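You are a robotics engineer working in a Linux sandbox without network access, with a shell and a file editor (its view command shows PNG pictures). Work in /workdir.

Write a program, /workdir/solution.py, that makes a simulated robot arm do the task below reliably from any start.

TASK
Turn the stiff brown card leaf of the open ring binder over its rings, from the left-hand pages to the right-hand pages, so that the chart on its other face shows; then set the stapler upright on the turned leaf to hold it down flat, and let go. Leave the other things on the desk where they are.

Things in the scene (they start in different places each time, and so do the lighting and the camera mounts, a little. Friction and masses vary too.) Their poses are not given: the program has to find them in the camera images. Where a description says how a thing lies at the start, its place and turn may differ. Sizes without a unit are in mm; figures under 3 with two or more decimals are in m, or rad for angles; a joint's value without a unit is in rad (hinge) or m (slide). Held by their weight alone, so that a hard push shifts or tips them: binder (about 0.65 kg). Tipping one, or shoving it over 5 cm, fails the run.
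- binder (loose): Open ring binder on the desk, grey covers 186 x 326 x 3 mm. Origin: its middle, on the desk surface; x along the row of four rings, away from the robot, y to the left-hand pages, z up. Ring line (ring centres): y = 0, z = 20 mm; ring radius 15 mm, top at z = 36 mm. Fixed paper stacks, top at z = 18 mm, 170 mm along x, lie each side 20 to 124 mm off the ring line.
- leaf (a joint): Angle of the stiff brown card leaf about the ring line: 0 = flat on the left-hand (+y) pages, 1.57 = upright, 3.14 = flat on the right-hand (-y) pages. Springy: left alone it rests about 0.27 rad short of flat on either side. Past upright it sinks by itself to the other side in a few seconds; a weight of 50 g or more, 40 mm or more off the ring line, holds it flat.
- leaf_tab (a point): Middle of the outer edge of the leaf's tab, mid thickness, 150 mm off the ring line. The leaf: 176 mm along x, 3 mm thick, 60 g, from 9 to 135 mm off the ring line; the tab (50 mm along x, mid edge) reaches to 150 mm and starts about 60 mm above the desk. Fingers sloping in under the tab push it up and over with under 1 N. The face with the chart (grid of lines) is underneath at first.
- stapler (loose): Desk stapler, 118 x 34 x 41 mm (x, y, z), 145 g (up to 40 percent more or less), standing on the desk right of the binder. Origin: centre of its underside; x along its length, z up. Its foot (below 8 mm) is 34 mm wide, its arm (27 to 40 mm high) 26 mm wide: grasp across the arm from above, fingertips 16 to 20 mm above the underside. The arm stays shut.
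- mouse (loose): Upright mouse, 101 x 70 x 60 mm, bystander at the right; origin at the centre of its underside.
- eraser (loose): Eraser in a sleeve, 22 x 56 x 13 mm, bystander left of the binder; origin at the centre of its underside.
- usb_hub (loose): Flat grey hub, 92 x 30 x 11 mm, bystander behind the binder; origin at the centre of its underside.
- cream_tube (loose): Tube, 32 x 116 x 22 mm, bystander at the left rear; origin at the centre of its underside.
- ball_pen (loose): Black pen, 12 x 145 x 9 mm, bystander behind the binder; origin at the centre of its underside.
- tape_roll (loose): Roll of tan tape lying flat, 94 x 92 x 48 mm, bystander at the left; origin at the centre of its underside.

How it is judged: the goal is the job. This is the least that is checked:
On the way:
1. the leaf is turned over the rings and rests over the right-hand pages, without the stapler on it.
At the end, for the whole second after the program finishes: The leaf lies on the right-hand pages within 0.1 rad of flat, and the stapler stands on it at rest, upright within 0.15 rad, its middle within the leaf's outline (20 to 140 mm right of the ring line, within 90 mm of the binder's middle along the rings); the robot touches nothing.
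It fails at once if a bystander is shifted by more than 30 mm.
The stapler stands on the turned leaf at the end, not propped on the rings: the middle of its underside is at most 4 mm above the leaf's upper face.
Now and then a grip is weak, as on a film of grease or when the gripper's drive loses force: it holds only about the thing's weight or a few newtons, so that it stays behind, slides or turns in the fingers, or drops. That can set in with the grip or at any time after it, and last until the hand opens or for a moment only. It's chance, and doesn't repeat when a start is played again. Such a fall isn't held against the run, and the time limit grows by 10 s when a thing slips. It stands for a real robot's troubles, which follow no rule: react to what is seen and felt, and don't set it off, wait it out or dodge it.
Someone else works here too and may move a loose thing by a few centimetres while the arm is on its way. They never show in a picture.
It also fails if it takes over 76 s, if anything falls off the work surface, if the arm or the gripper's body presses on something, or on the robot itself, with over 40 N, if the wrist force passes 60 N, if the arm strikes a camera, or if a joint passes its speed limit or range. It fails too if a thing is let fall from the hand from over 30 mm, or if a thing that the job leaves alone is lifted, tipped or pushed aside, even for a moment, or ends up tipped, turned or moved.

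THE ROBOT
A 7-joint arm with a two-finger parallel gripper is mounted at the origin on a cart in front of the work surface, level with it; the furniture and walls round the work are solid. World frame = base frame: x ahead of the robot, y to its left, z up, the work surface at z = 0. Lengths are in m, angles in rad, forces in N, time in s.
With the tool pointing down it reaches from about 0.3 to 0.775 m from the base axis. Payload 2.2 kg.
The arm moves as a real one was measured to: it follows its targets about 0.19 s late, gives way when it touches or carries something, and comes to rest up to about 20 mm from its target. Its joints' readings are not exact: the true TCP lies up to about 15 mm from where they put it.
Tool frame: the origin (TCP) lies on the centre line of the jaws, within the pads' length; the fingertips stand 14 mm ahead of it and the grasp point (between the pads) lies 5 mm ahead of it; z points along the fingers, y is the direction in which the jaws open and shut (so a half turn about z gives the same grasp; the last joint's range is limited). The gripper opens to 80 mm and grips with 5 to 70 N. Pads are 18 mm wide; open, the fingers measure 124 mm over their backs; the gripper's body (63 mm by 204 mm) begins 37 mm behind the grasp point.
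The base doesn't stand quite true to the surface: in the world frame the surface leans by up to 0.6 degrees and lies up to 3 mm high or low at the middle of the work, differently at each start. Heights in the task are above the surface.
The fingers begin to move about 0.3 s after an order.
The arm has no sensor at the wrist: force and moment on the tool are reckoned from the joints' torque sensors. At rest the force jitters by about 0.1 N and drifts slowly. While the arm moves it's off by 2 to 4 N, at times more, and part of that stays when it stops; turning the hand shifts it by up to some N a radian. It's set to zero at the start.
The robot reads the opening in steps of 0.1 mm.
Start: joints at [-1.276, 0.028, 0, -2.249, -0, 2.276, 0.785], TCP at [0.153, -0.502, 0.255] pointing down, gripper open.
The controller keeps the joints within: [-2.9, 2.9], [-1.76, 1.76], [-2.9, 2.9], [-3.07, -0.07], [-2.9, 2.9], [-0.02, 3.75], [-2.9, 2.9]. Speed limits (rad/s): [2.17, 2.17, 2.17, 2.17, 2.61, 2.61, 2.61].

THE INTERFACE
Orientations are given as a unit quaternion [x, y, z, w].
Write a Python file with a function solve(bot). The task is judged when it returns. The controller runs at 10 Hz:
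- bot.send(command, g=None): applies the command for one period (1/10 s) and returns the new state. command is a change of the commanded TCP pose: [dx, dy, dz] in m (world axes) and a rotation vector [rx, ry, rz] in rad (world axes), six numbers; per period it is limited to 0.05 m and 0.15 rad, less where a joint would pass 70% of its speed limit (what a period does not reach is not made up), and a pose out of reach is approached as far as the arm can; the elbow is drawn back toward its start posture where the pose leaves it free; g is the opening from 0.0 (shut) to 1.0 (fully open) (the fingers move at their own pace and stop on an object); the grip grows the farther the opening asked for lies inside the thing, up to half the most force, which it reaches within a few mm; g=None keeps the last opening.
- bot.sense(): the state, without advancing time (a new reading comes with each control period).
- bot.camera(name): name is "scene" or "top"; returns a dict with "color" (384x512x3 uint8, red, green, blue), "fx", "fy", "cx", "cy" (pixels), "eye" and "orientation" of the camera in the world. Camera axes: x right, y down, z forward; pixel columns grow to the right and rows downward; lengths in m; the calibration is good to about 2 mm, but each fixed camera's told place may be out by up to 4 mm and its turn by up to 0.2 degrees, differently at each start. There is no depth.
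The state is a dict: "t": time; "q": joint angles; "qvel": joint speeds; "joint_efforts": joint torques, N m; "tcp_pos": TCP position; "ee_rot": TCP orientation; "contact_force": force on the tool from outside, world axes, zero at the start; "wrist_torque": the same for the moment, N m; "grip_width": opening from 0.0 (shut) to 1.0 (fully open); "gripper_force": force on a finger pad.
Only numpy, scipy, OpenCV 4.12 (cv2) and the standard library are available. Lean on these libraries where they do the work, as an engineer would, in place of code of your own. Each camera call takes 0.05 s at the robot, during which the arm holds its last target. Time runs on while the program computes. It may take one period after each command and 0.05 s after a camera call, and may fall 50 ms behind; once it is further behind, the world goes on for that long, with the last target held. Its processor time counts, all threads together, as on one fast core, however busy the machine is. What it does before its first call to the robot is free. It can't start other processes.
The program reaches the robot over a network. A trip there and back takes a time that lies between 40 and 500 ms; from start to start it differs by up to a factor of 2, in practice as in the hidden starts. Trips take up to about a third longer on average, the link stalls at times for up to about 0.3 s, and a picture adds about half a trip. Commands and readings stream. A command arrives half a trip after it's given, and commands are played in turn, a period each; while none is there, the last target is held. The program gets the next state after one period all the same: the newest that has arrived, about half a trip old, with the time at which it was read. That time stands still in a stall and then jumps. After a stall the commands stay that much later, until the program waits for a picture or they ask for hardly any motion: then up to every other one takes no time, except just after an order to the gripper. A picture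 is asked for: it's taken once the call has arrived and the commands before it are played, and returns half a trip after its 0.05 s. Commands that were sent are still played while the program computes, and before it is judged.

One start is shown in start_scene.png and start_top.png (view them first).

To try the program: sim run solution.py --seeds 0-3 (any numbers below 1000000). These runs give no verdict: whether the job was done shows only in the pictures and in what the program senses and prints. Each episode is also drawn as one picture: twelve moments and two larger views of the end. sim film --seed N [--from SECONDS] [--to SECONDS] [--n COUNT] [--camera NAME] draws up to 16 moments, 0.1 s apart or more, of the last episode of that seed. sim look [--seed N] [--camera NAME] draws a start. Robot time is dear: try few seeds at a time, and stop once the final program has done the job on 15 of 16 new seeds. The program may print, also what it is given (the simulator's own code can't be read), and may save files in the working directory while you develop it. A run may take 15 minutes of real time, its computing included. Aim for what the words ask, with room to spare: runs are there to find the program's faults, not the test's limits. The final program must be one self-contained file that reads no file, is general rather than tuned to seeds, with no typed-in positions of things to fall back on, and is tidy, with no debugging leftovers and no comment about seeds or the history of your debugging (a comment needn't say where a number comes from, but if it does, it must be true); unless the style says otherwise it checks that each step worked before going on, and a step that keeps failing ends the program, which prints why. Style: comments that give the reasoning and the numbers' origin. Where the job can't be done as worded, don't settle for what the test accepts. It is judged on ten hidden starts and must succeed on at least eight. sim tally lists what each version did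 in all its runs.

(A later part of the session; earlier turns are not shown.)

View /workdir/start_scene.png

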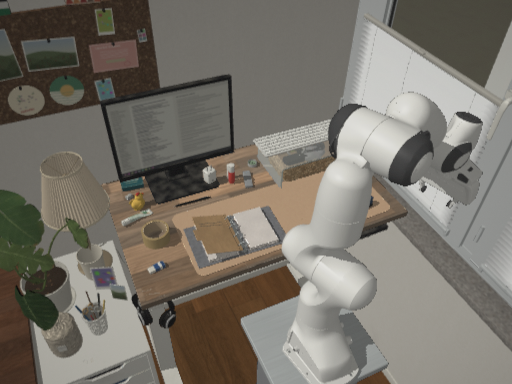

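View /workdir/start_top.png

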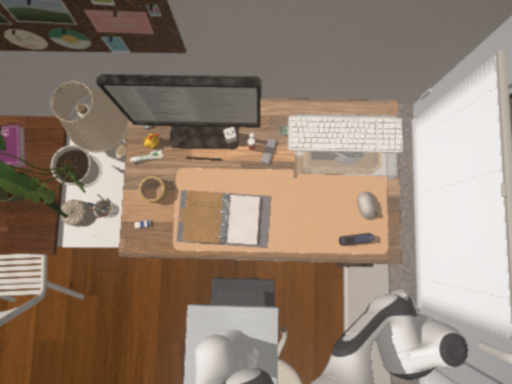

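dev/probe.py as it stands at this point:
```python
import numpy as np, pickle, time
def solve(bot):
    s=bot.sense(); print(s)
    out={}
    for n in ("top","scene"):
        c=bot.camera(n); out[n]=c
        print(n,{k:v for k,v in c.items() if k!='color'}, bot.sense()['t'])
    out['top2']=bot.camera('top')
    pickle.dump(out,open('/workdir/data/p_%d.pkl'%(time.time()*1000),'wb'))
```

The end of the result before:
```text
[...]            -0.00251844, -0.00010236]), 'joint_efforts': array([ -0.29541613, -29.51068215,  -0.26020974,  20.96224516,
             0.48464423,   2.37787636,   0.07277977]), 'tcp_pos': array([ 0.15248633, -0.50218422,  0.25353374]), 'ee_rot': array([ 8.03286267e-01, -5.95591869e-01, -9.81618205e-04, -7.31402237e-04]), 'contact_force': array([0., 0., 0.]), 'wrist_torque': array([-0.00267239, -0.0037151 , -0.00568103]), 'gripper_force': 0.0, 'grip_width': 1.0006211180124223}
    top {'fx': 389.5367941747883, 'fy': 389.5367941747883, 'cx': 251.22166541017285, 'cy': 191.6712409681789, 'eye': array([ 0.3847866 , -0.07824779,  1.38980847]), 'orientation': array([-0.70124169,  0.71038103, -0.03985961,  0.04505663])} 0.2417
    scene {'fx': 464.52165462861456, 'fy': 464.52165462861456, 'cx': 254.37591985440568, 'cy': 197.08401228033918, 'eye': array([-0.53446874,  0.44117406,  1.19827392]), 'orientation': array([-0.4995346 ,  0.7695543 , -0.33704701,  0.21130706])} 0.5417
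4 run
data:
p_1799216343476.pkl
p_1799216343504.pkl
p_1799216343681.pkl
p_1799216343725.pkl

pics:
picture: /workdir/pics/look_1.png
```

```bash
cd /workdir; cat > dev/v.py <<'E'
import pickle,glob,cv2,numpy as np
rows=[]
for f in sorted(glob.glob('data/p_*.pkl')):
    d=pickle.load(open(f,'rb'))
    a=d['top']['color'][140:280,110:410]; b=d['scene']['color'][160:300,130:330]
    rows.append(np.hstack([a,b]))
    print(np.std(d['top']['color'].astype(float)-d['top2']['color']))
im=np.vstack(rows)
cv2.imwrite('pics/v.png',cv2.resize(im[...,::-1],None,fx=3,fy=3,interpolation=cv2.INTER_CUBIC))
E
python3 dev/v.py
```

View /workdir/pics/v.png

View /workdir/pics/look_1.png

```text
1.5827258035870808
1.5226518182885556
1.4640092153804851
1.4800375265588663
```

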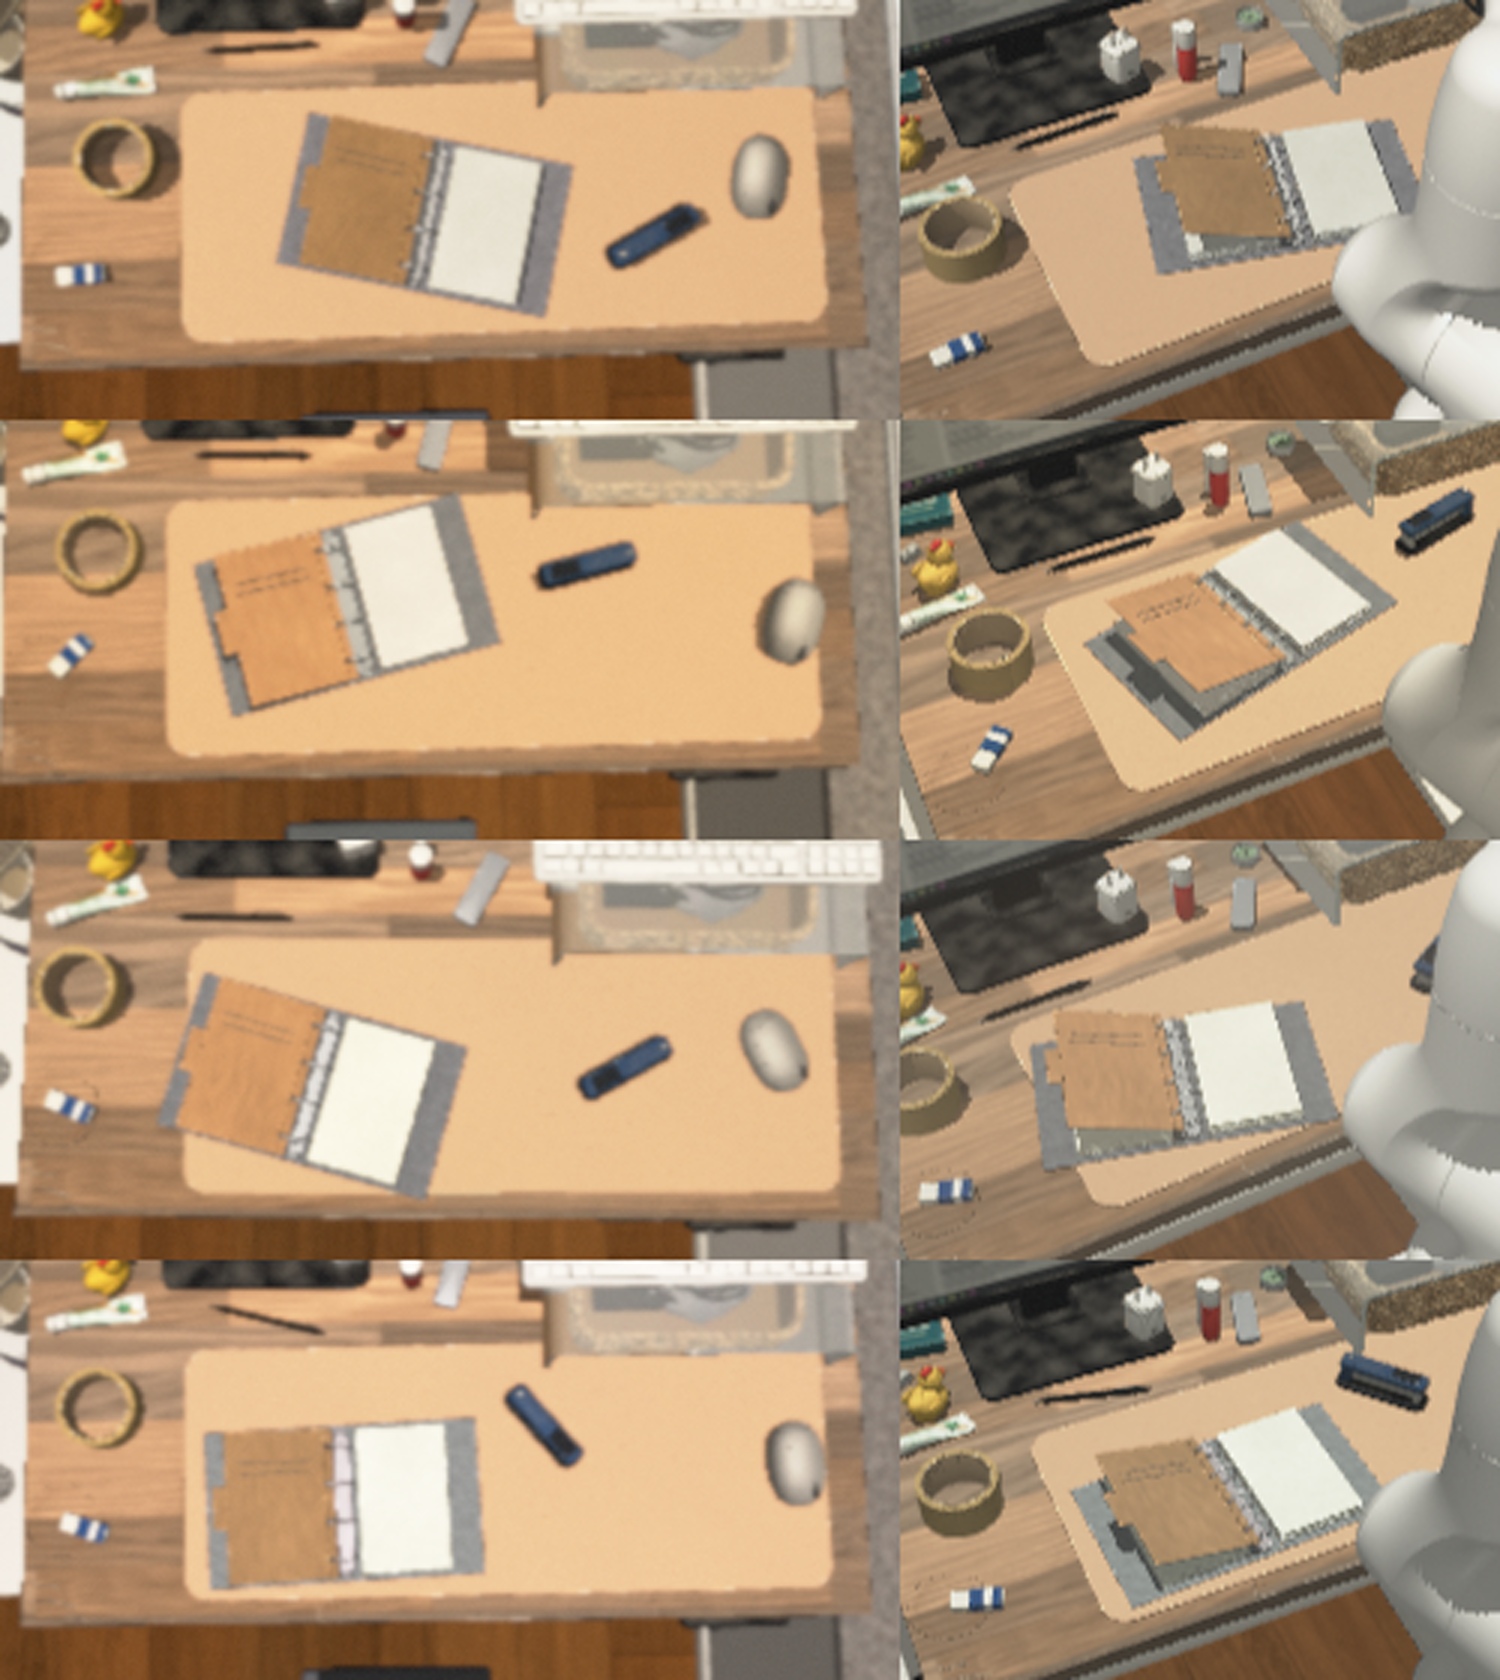

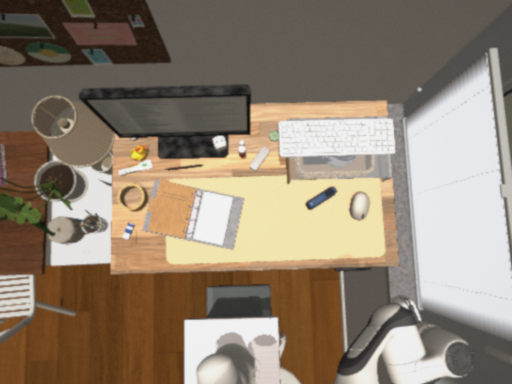

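```bash
cd /workdir; mkdir -p looks; for s in $(seq 5 34); do p=$(sim look --seed $s --camera top | awk '{print $2}'); cp $p looks/top_$s.png; done; python3 - <<'E'
import cv2,numpy as np
ims=[cv2.imread(f'looks/top_{s}.png')[120:290,95:415] for s in range(5,35)]
im=np.vstack([np.hstack(ims[i*4:i*4+4]) for i in range(7)])
cv2.imwrite('pics/v.png',cv2.resize(im,None,fx=1.5,fy=1.5,interpolation=cv2.INTER_CUBIC))
E
sim run dev/probe.py --seeds 4-11 | grep -c ran
```

View /workdir/pics/v.png

```text
8
```

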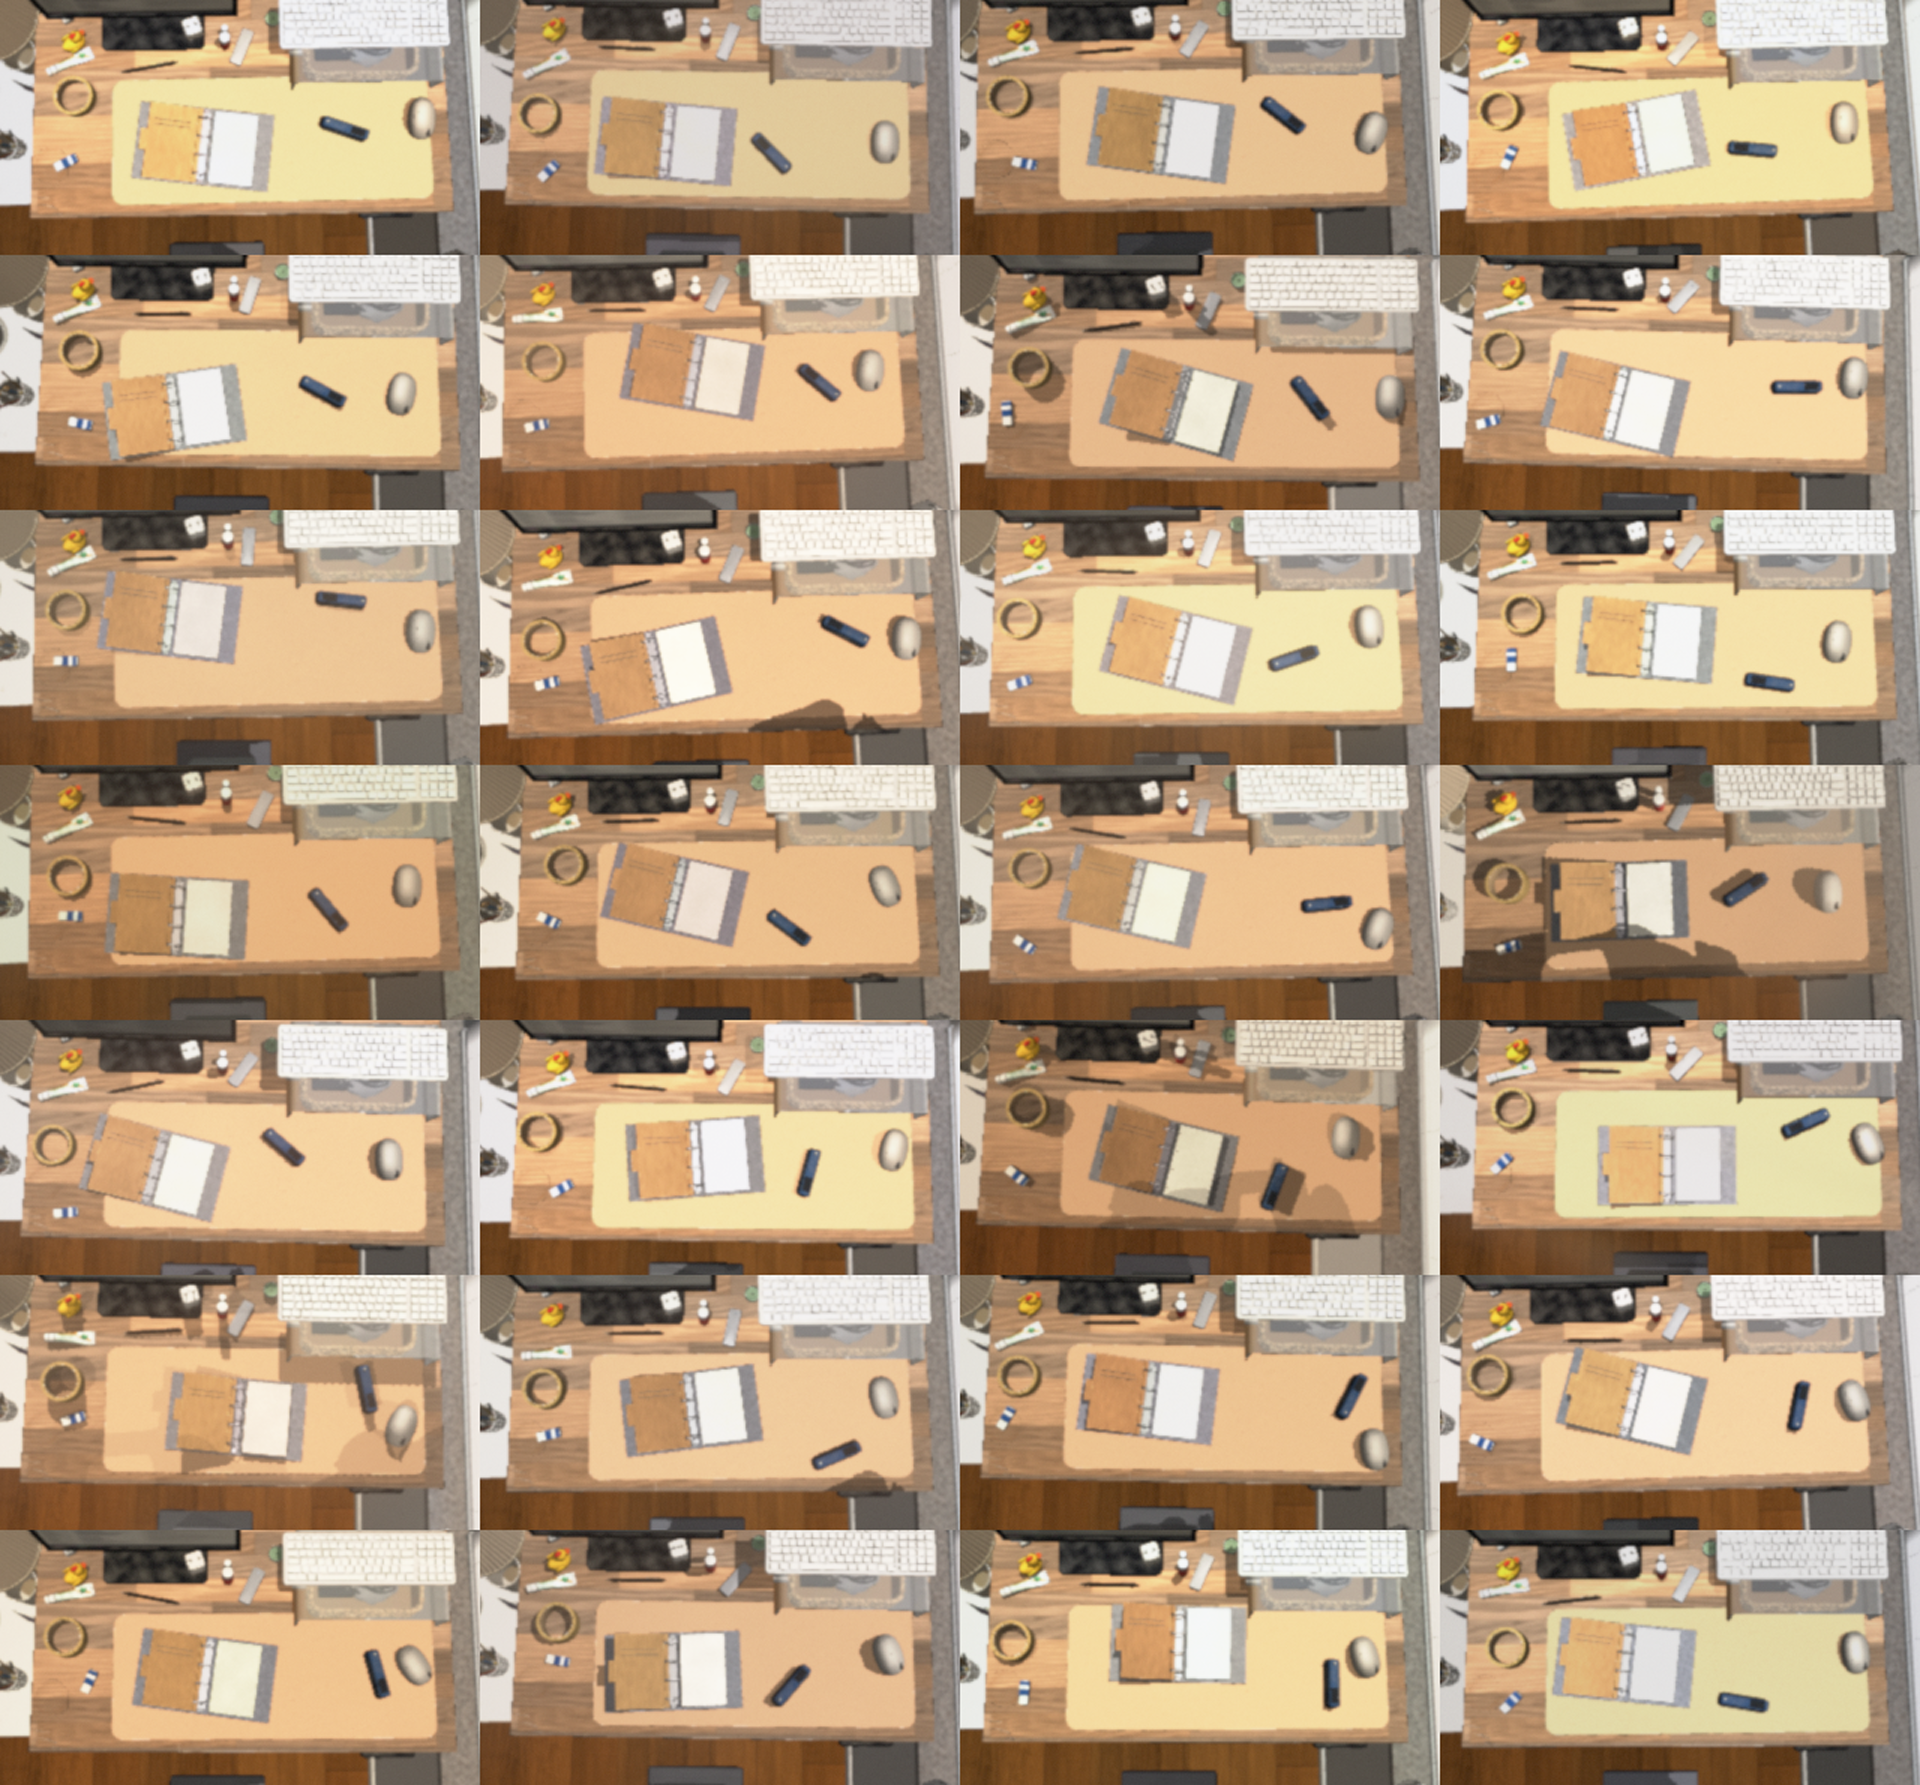

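```bash
cd /workdir; cat > dev/geo.py <<'E'
import pickle,glob,cv2,numpy as np
from scipy.spatial.transform import Rotation as R
D=[pickle.load(open(f,'rb')) for f in sorted(glob.glob('/workdir/data/p_*.pkl'))]
def proj(c,P):
    q=(np.asarray(P)-c['eye'])@R.from_quat(c['orientation']).as_matrix()
    return np.stack([c['fx']*q[...,0]/q[...,2]+c['cx'],c['fy']*q[...,1]/q[...,2]+c['cy']],-1)
def ray(c,u,v):
    d=R.from_quat(c['orientation']).apply([(u-c['cx'])/c['fx'],(v-c['cy'])/c['fy'],1]);return d/np.linalg.norm(d)
def tri(d,a,b):
    A=0;B=0
    for c,p in((d['top'],a),(d['scene'],b)):
        r=ray(c,*p);M=np.eye(3)-np.outer(r,r);A=A+M;B=B+M@c['eye']
    return np.linalg.solve(A,B)
if __name__=='__main__':
    d=D[0]
    out=[]
    for n in('top','scene'):
        X,Y=np.meshgrid(np.arange(.9,.2,-.001),np.arange(.75,-.7,-.001),indexing='ij')
        uv=proj(d[n],np.stack([X,Y,0*X],-1)).astype(np.float32)
        im=cv2.remap(d[n]['color'],uv[...,0],uv[...,1],cv2.INTER_CUBIC)[...,::-1].copy()
        for x in np.arange(.3,.9,.1):
            r=int((.9-x)*1000);cv2.line(im,(0,r),(1450,r),(0,255,0));cv2.putText(im,'%.1f'%x,(0,r),0,.5,(0,255,0))
        for y in np.arange(-.6,.71,.1):
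            r=int((.75-y)*1000);cv2.line(im,(r,0),(r,700),(0,255,0));cv2.putText(im,'%.1f'%y,(r,15),0,.5,(0,255,0))
        out.append(im)
    cv2.imwrite('pics/v.png',np.vstack(out))
    cv2.imwrite('pics/w.png',np.vstack([cv2.resize(d[n]['color'][40:300,:,::-1],None,fx=3,fy=3,interpolation=cv2.INTER_CUBIC) for n in('top','scene')]))
E
python3 dev/geo.py
```

View /workdir/pics/v.png

View /workdir/pics/w.png

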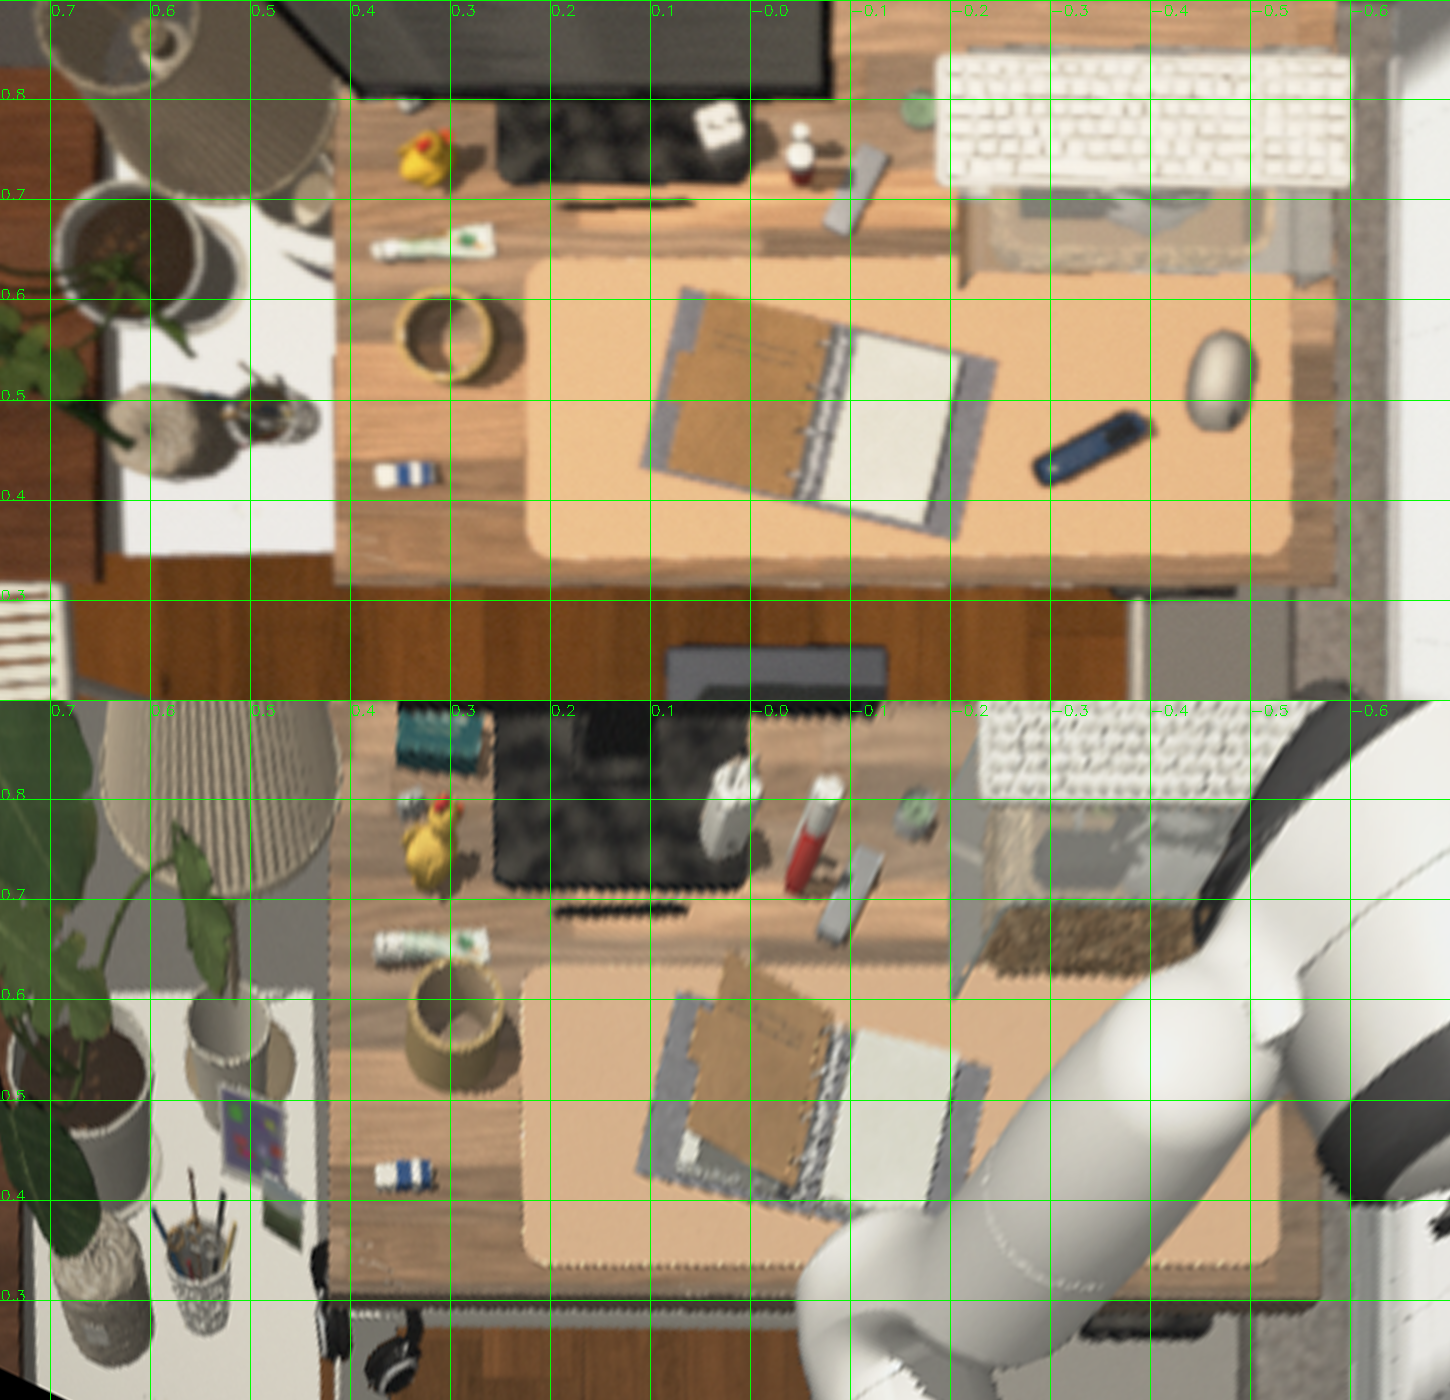

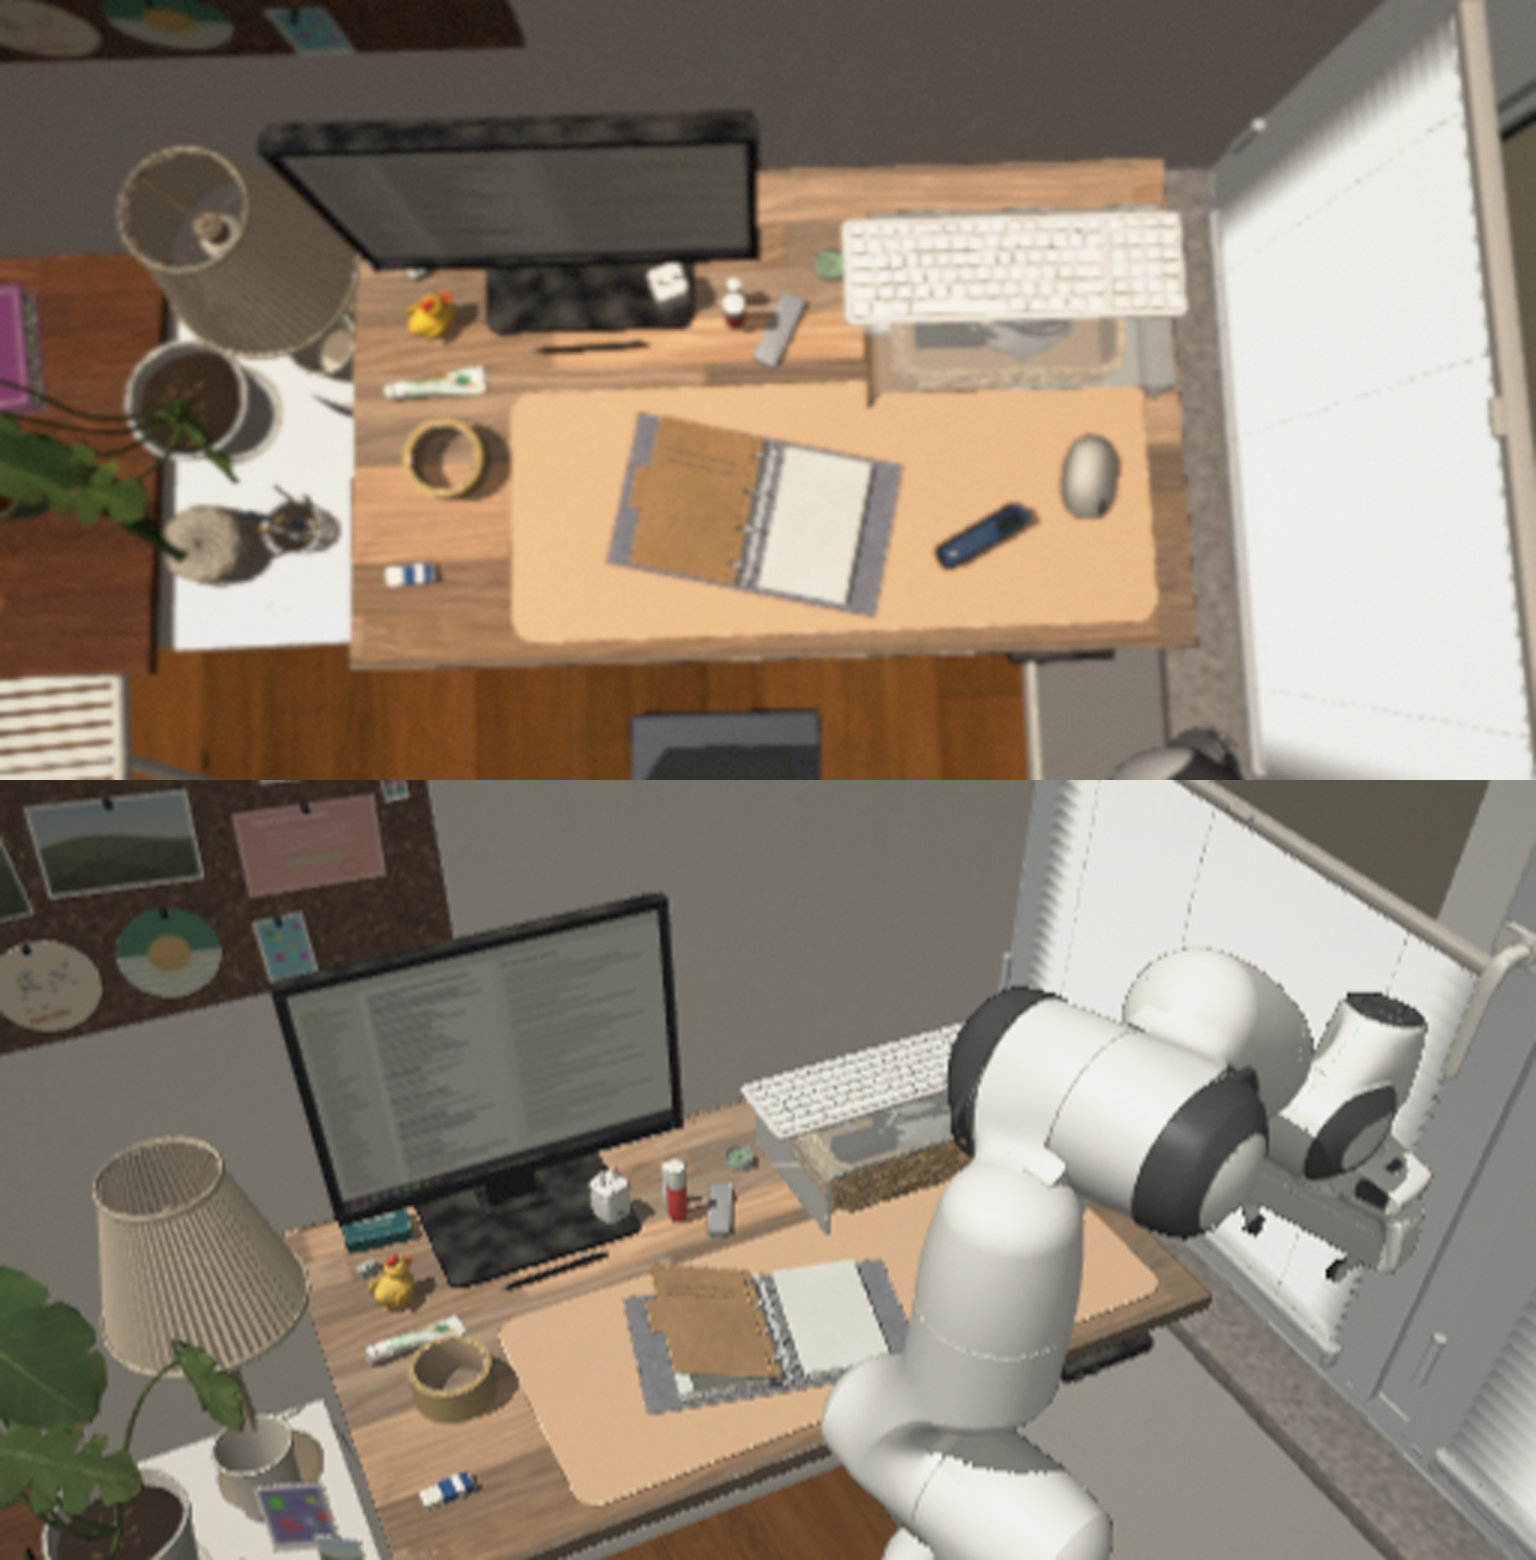

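```bash
cd /workdir; cat > dev/t.py <<'E'
from geo import *
d=D[0]
def T(a,b): return tri(d,(a[0]/3-.33,40+a[1]/3-.33),(b[0]/3-.33,40+(b[1]-780)/3-.33)).round(3)
print('kbd',T((847,320),(778,1137)),'mon top',T((757,118),(665,897)),'mon bot',T((757,258),(682,1128)),'lamp top',T((182,207),(160,1175)))
print('riser foot',T((871,404),(829,1230)))
for d in D[:4]:
  print(d['top']['eye'])
out=[]
for d in D[:4]:
    out.append(np.hstack([cv2.resize(d['scene']['color'][130:210,240:340,::-1],None,fx=6,fy=6,interpolation=cv2.INTER_CUBIC),cv2.resize(d['top']['color'][110:190,270:410,::-1],None,fx=6,fy=6,interpolation=cv2.INTER_CUBIC)]))
cv2.imwrite('pics/v.png',np.vstack(out[:3]))
d=D[0]
for z in (0,.04,.06,.08,.1): print(z,(proj(d['scene'],[.6,-.2,z])-[240,130])*6+2.5)
E
python3 dev/t.py
```

View /workdir/pics/v.png

```text
kbd [ 0.697 -0.18   0.096] mon top [ 0.808 -0.087  0.401] mon bot [ 0.774 -0.08   0.09 ] lamp top [0.813 0.525 0.21 ]
riser foot [ 0.617 -0.214 -0.011]
[ 0.38066025 -0.08338967  1.39751631]
[ 0.4099651  -0.06637042  1.37291876]
[ 0.39659021 -0.06334326  1.37749079]
[ 0.3847866  -0.07824779  1.38980847]
0 [213.43022874 370.75783122]
0.04 [215.03280075 323.91978123]
0.06 [215.85333742 299.93812076]
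0.08 [216.6871223  275.56925773]
0.1 [217.53447884 250.80373829]
```

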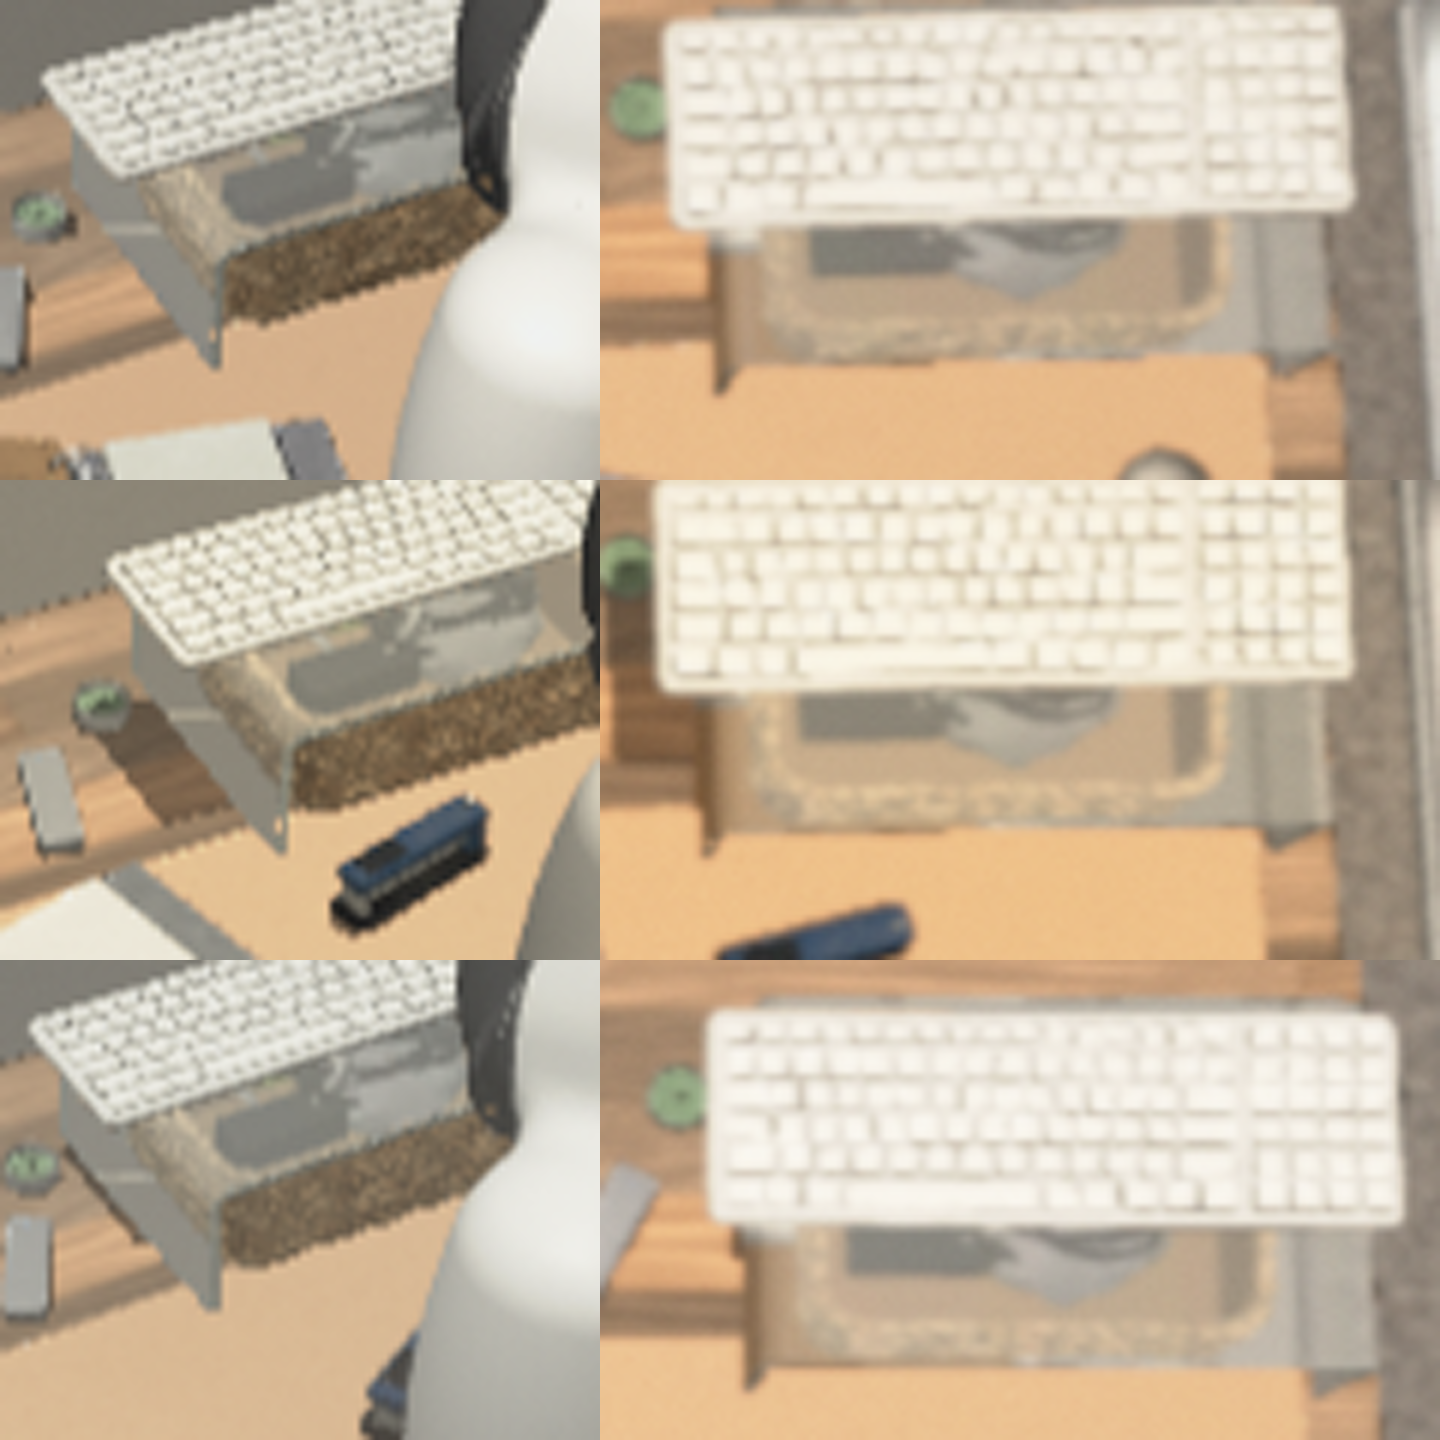

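```bash
cd /workdir; cat > dev/per.py <<'E'
import cv2, numpy as np
from scipy import ndimage, optimize
from scipy.spatial.transform import Rotation as R
cv2.setNumThreads(1)
class Picture:
    def __init__(s, shot):
        s.rgb = shot['color'].astype(np.float32)
        s.eye = np.asarray(shot['eye'], float)
        s.axes = R.from_quat(shot['orientation']).as_matrix()
        s.focal = np.array([shot['fx'], shot['fy']]); s.centre = np.array([shot['cx'], shot['cy']])
        s.light = s.rgb.mean(2)
        s.warm = (s.rgb[...,0]-s.rgb[...,2])/(s.rgb.sum(2)+30)
    def project(s, p):
        c = (np.asarray(p)-s.eye)@s.axes
        return c[...,:2]/c[...,2:]*s.focal+s.centre
    def lift(s, px, z):
        px=np.asarray(px,float)
        d = np.concatenate([(px-s.centre)/s.focal, np.ones(px.shape[:-1]+(1,))],-1)@s.axes.T
        return s.eye+d*(z-s.eye[2])/d[...,2:]
    def sample(s, layer, p):
        uv=s.project(p).astype(np.float32)
        return ndimage.map_coordinates(layer,[uv[...,1],uv[...,0]],order=1,mode='nearest')
def place(pose, pts):
    return np.asarray(pts,float)@R.from_rotvec([0,0,pose[2]]).as_matrix().T+[pose[0],pose[1],0]
CELL=.004
def plan(z):
    x,y=np.meshgrid(np.arange(.26,.72,CELL),np.arange(-.6,.48,CELL),indexing='ij')
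    return np.stack([x,y,np.full_like(x,z)],-1)
def find_binder(pic):
    g=plan(.01); warm=np.clip(pic.sample(pic.warm,g),0,.15); light=np.log(pic.sample(pic.light,g)+10)
    u,v=np.meshgrid(np.arange(-34,35)*CELL,np.arange(-48,49)*CELL,indexing='ij')
    best=(-9,None)
    for yaw in np.arange(-.6,.61,.06):
        x=u*np.cos(yaw)+v*np.sin(yaw); y=-u*np.sin(yaw)+v*np.cos(yaw)
        cover=(abs(x)<.093)&(abs(y)<.163); leaf=(abs(x)<.093)&(y>.01)&(y<.135)
        page=(abs(x)<.085)&(y<-.02)&(y>-.124)
        near=(abs(x)<.113)&(abs(y)<.183)
        t=np.where(cover&~leaf,-1.,1.)*near; t[near]-=t[near].mean()
        sc=cv2.matchTemplate(warm,t.astype(np.float32),cv2.TM_CCOEFF_NORMED)
        i,j=np.unravel_index(sc.argmax(),sc.shape)
        if sc[i,j]>best[0]: best=(sc[i,j],np.array([*g[i+34,j+48,:2],yaw]))
    return best
def edge(a,b,out,n=12):
    p=np.linspace(a,b,n); return p, np.tile(np.array(out,float),(n,1))
def refine(pic,pose):
    E=[edge([-.085,-.163,.003],[.085,-.163,.003],[0,-1,0]),edge([-.085,.163,.003],[.085,.163,.003],[0,1,0],6),
       edge([-.093,-.155,.003],[-.093,0,.003],[-1,0,0]),edge([.093,-.155,.003],[.093,0,.003],[1,0,0])]
    P=[edge([-.08,-.124,.018],[.08,-.124,.018],[0,-1,0]),edge([-.085,-.12,.018],[-.085,-.025,.018],[-1,0,0],8),edge([.085,-.12,.018],[.085,-.025,.018],[1,0,0],8)]
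    ep,en=map(np.vstack,zip(*E)); pp,pn=map(np.vstack,zip(*P))
    def sc(q):
        w=pic.sample(pic.warm,place(q,ep+.003*en))-pic.sample(pic.warm,place(q,ep-.003*en))
        l=pic.sample(pic.light,place(q,pp-.003*pn))-pic.sample(pic.light,place(q,pp+.003*pn))
        return -(np.tanh(w/.15).mean()+.5*np.tanh(l/100).mean())
    r=optimize.minimize(sc,pose,method='Nelder-Mead',options=dict(initial_simplex=pose+np.vstack([np.zeros(3),np.diag([.004,.004,.03])]),xatol=3e-4,fatol=1e-3))
    return r.x,-r.fun
def find_stapler(pic):
    m=((pic.warm<.05)&(pic.light<110)).astype(np.uint8)
    n,lab,st,ce=cv2.connectedComponentsWithStats(m)
    best=None
    for i in range(1,n):
        if not 120<st[i,4]<700: continue
        v,u=np.nonzero(lab==i); p=pic.lift(np.c_[u,v],.025)[:,:2]; c=p.mean(0)
        w,V=np.linalg.eigh(np.cov(p.T)); size=np.sqrt(12*w)
        blue=-np.percentile(pic.warm[v,u],20)
        if .3<c[0]<.66 and -.6<c[1]<.4 and (best is None or blue>best[0]): best=(blue,np.array([*c,np.arctan2(V[1,1],V[0,1])]),size)
    return best
E
cat > dev/looks.py <<'E'
# camera pose for `sim look` pictures, from the static background (development only)
from geo import *
import os
ref=D[0]['top']; sift=cv2.SIFT_create(); g=lambda im:cv2.resize(cv2.cvtColor(im,cv2.COLOR_RGB2GRAY),None,fx=2,fy=2)
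from per import Picture
from scipy.optimize import least_squares
bf=cv2.BFMatcher()
def match(a,b):
    k1,d1=sift.detectAndCompute(g(a),None);k2,d2=sift.detectAndCompute(g(b),None)
    m=[x for x,y in bf.knnMatch(d1,d2,k=2) if x.distance<.7*y.distance]
    return np.array([k1[x.queryIdx].pt for x in m])/2-.25,np.array([k2[x.trainIdx].pt for x in m])/2-.25
out={}
for f in glob.glob('/workdir/looks/top_*.png'):
    im=cv2.imread(f)[...,::-1].copy(); A=[];B=[]
    for d in D[:6]:
        a,b=match(d['top']['color'],im); P=Picture(d['top']).lift(a,0.02)
        k=(P[:,0]>.25)&(P[:,0]<.9)&(abs(P[:,1]+.08)<.55)&~((P[:,0]<.6)&(P[:,0]>.34)); A.append(P[k]);B.append(b[k])
    A=np.vstack(A);B=np.vstack(B)
    def cam(x): return dict(ref,color=im,eye=ref['eye']+x[:3],orientation=(R.from_rotvec(x[3:])*R.from_quat(ref['orientation'])).as_quat())
    r=least_squares(lambda x:np.r_[(proj(cam(x),A)-B).ravel(),x[:3]*50],np.zeros(6),loss='soft_l1')
    r=least_squares(lambda x:np.r_[(proj(cam(x),A)-B).ravel(),x[:3]*50],r.x,loss='cauchy')
    out[int(f.split('_')[-1][:-4])]=cam(r.x)
pickle.dump(out,open('/workdir/data/looks.pk','wb'))
E
for s in 0 1 2 3 4 $(seq 35 63); do p=$(sim look --seed $s --camera top | awk '{print $2}'); cp $p looks/top_$s.png; done; rm pics/look_*
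cd dev; python3 looks.py; cat > t.py <<'E'
import pickle,time
from per import *
L=pickle.load(open('../data/looks.pk','rb')); ims=[]
for s in sorted(L):
    t=time.time();pic=Picture(L[s]); c,p=find_binder(pic); q,f=refine(pic,p); st=find_stapler(pic)
    ext=st[1][0]+.102*abs(np.sin(st[1][2]))+.025*abs(np.cos(st[1][2]))
    print(s,'%.2f %.2f'%(c,f),q.round(3),(q-p).round(3),'|','%.2f'%st[0],st[1].round(3),st[2].round(3),'%.3f'%ext,'*' if ext>.6 else '','%.2f'%(time.time()-t))
E
python3 t.py
```

```text
0 0.84 0.84 [ 0.466  0.073 -0.275] [ 0.002  0.001 -0.035] | 0.13 [ 0.487 -0.29   2.073] [0.027 0.108] 0.588  0.15
1 0.84 0.77 [0.51  0.013 0.249] [-0.002  0.001  0.009] | 0.11 [ 0.548 -0.267  1.823] [0.026 0.107] 0.653 * 0.09
2 0.85 0.82 [ 0.485 -0.069 -0.23 ] [ 0.001 -0.001  0.01 ] | 0.13 [ 0.45  -0.336  2.06 ] [0.027 0.11 ] 0.552  0.09
3 0.86 0.77 [0.45  0.031 0.048] [ 0.002 -0.001 -0.012] | 0.14 [ 0.535 -0.208 -2.419] [0.026 0.107] 0.621 * 0.08
4 0.81 0.60 [ 0.508  0.126 -0.233] [-0.     0.002  0.007] | 0.14 [ 0.55  -0.325  2.103] [0.028 0.11 ] 0.651 * 0.08
5 0.85 0.54 [ 0.473  0.005 -0.123] [ 0.001  0.001 -0.003] | 0.13 [ 0.503 -0.336  1.299] [0.025 0.111] 0.608 * 0.08
6 0.85 0.60 [ 0.468  0.038 -0.076] [-0.    -0.002 -0.016] | 0.07 [ 0.444 -0.208 -2.398] [0.027 0.105] 0.531  0.09
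7 0.87 0.82 [ 0.484 -0.016 -0.153] [0.    0.    0.027] | 0.14 [ 0.524 -0.299  0.898] [0.027 0.109] 0.619 * 0.08
8 0.86 0.53 [0.494 0.016 0.161] [ 0.002 -0.    -0.019] | 0.11 [ 0.463 -0.249  1.452] [0.028 0.1  ] 0.567  0.08
9 0.84 0.69 [0.44  0.089 0.151] [ 0.004  0.001 -0.029] | 0.13 [ 0.485 -0.264  1.1  ] [0.026 0.105] 0.588  0.09
10 0.85 0.67 [ 0.537 -0.039 -0.196] [ 0.001  0.001 -0.016] | 0.07 [ 0.5   -0.338  0.849] [0.024 0.103] 0.593  0.08
11 0.85 0.87 [ 0.487 -0.024 -0.263] [ 0.003 -0.    -0.023] | 0.13 [ 0.5   -0.333 -2.475] [0.028 0.109] 0.582  0.08
12 0.85 0.70 [ 0.461  0.06  -0.207] [ 0.001 -0.    -0.027] | 0.14 [ 0.509 -0.372  1.623] [0.027 0.11 ] 0.612 * 0.08
13 0.84 0.72 [ 0.548  0.09  -0.137] [ 0.004 -0.002 -0.017] | 0.07 [ 0.576 -0.31   1.431] [0.025 0.107] 0.680 * 0.08
14 0.85 0.79 [0.461 0.072 0.195] [0.001 0.    0.015] | 0.13 [ 0.534 -0.368  1.05 ] [0.027 0.107] 0.635 * 0.08
Traceback (most recent call last):
  File "/workdir/dev/t.py", line 6, in <module>
    ext=st[1][0]+.102*abs(np.sin(st[1][2]))+.025*abs(np.cos(st[1][2]))
        ~~^^^
TypeError: 'NoneType' object is not subscriptable
```

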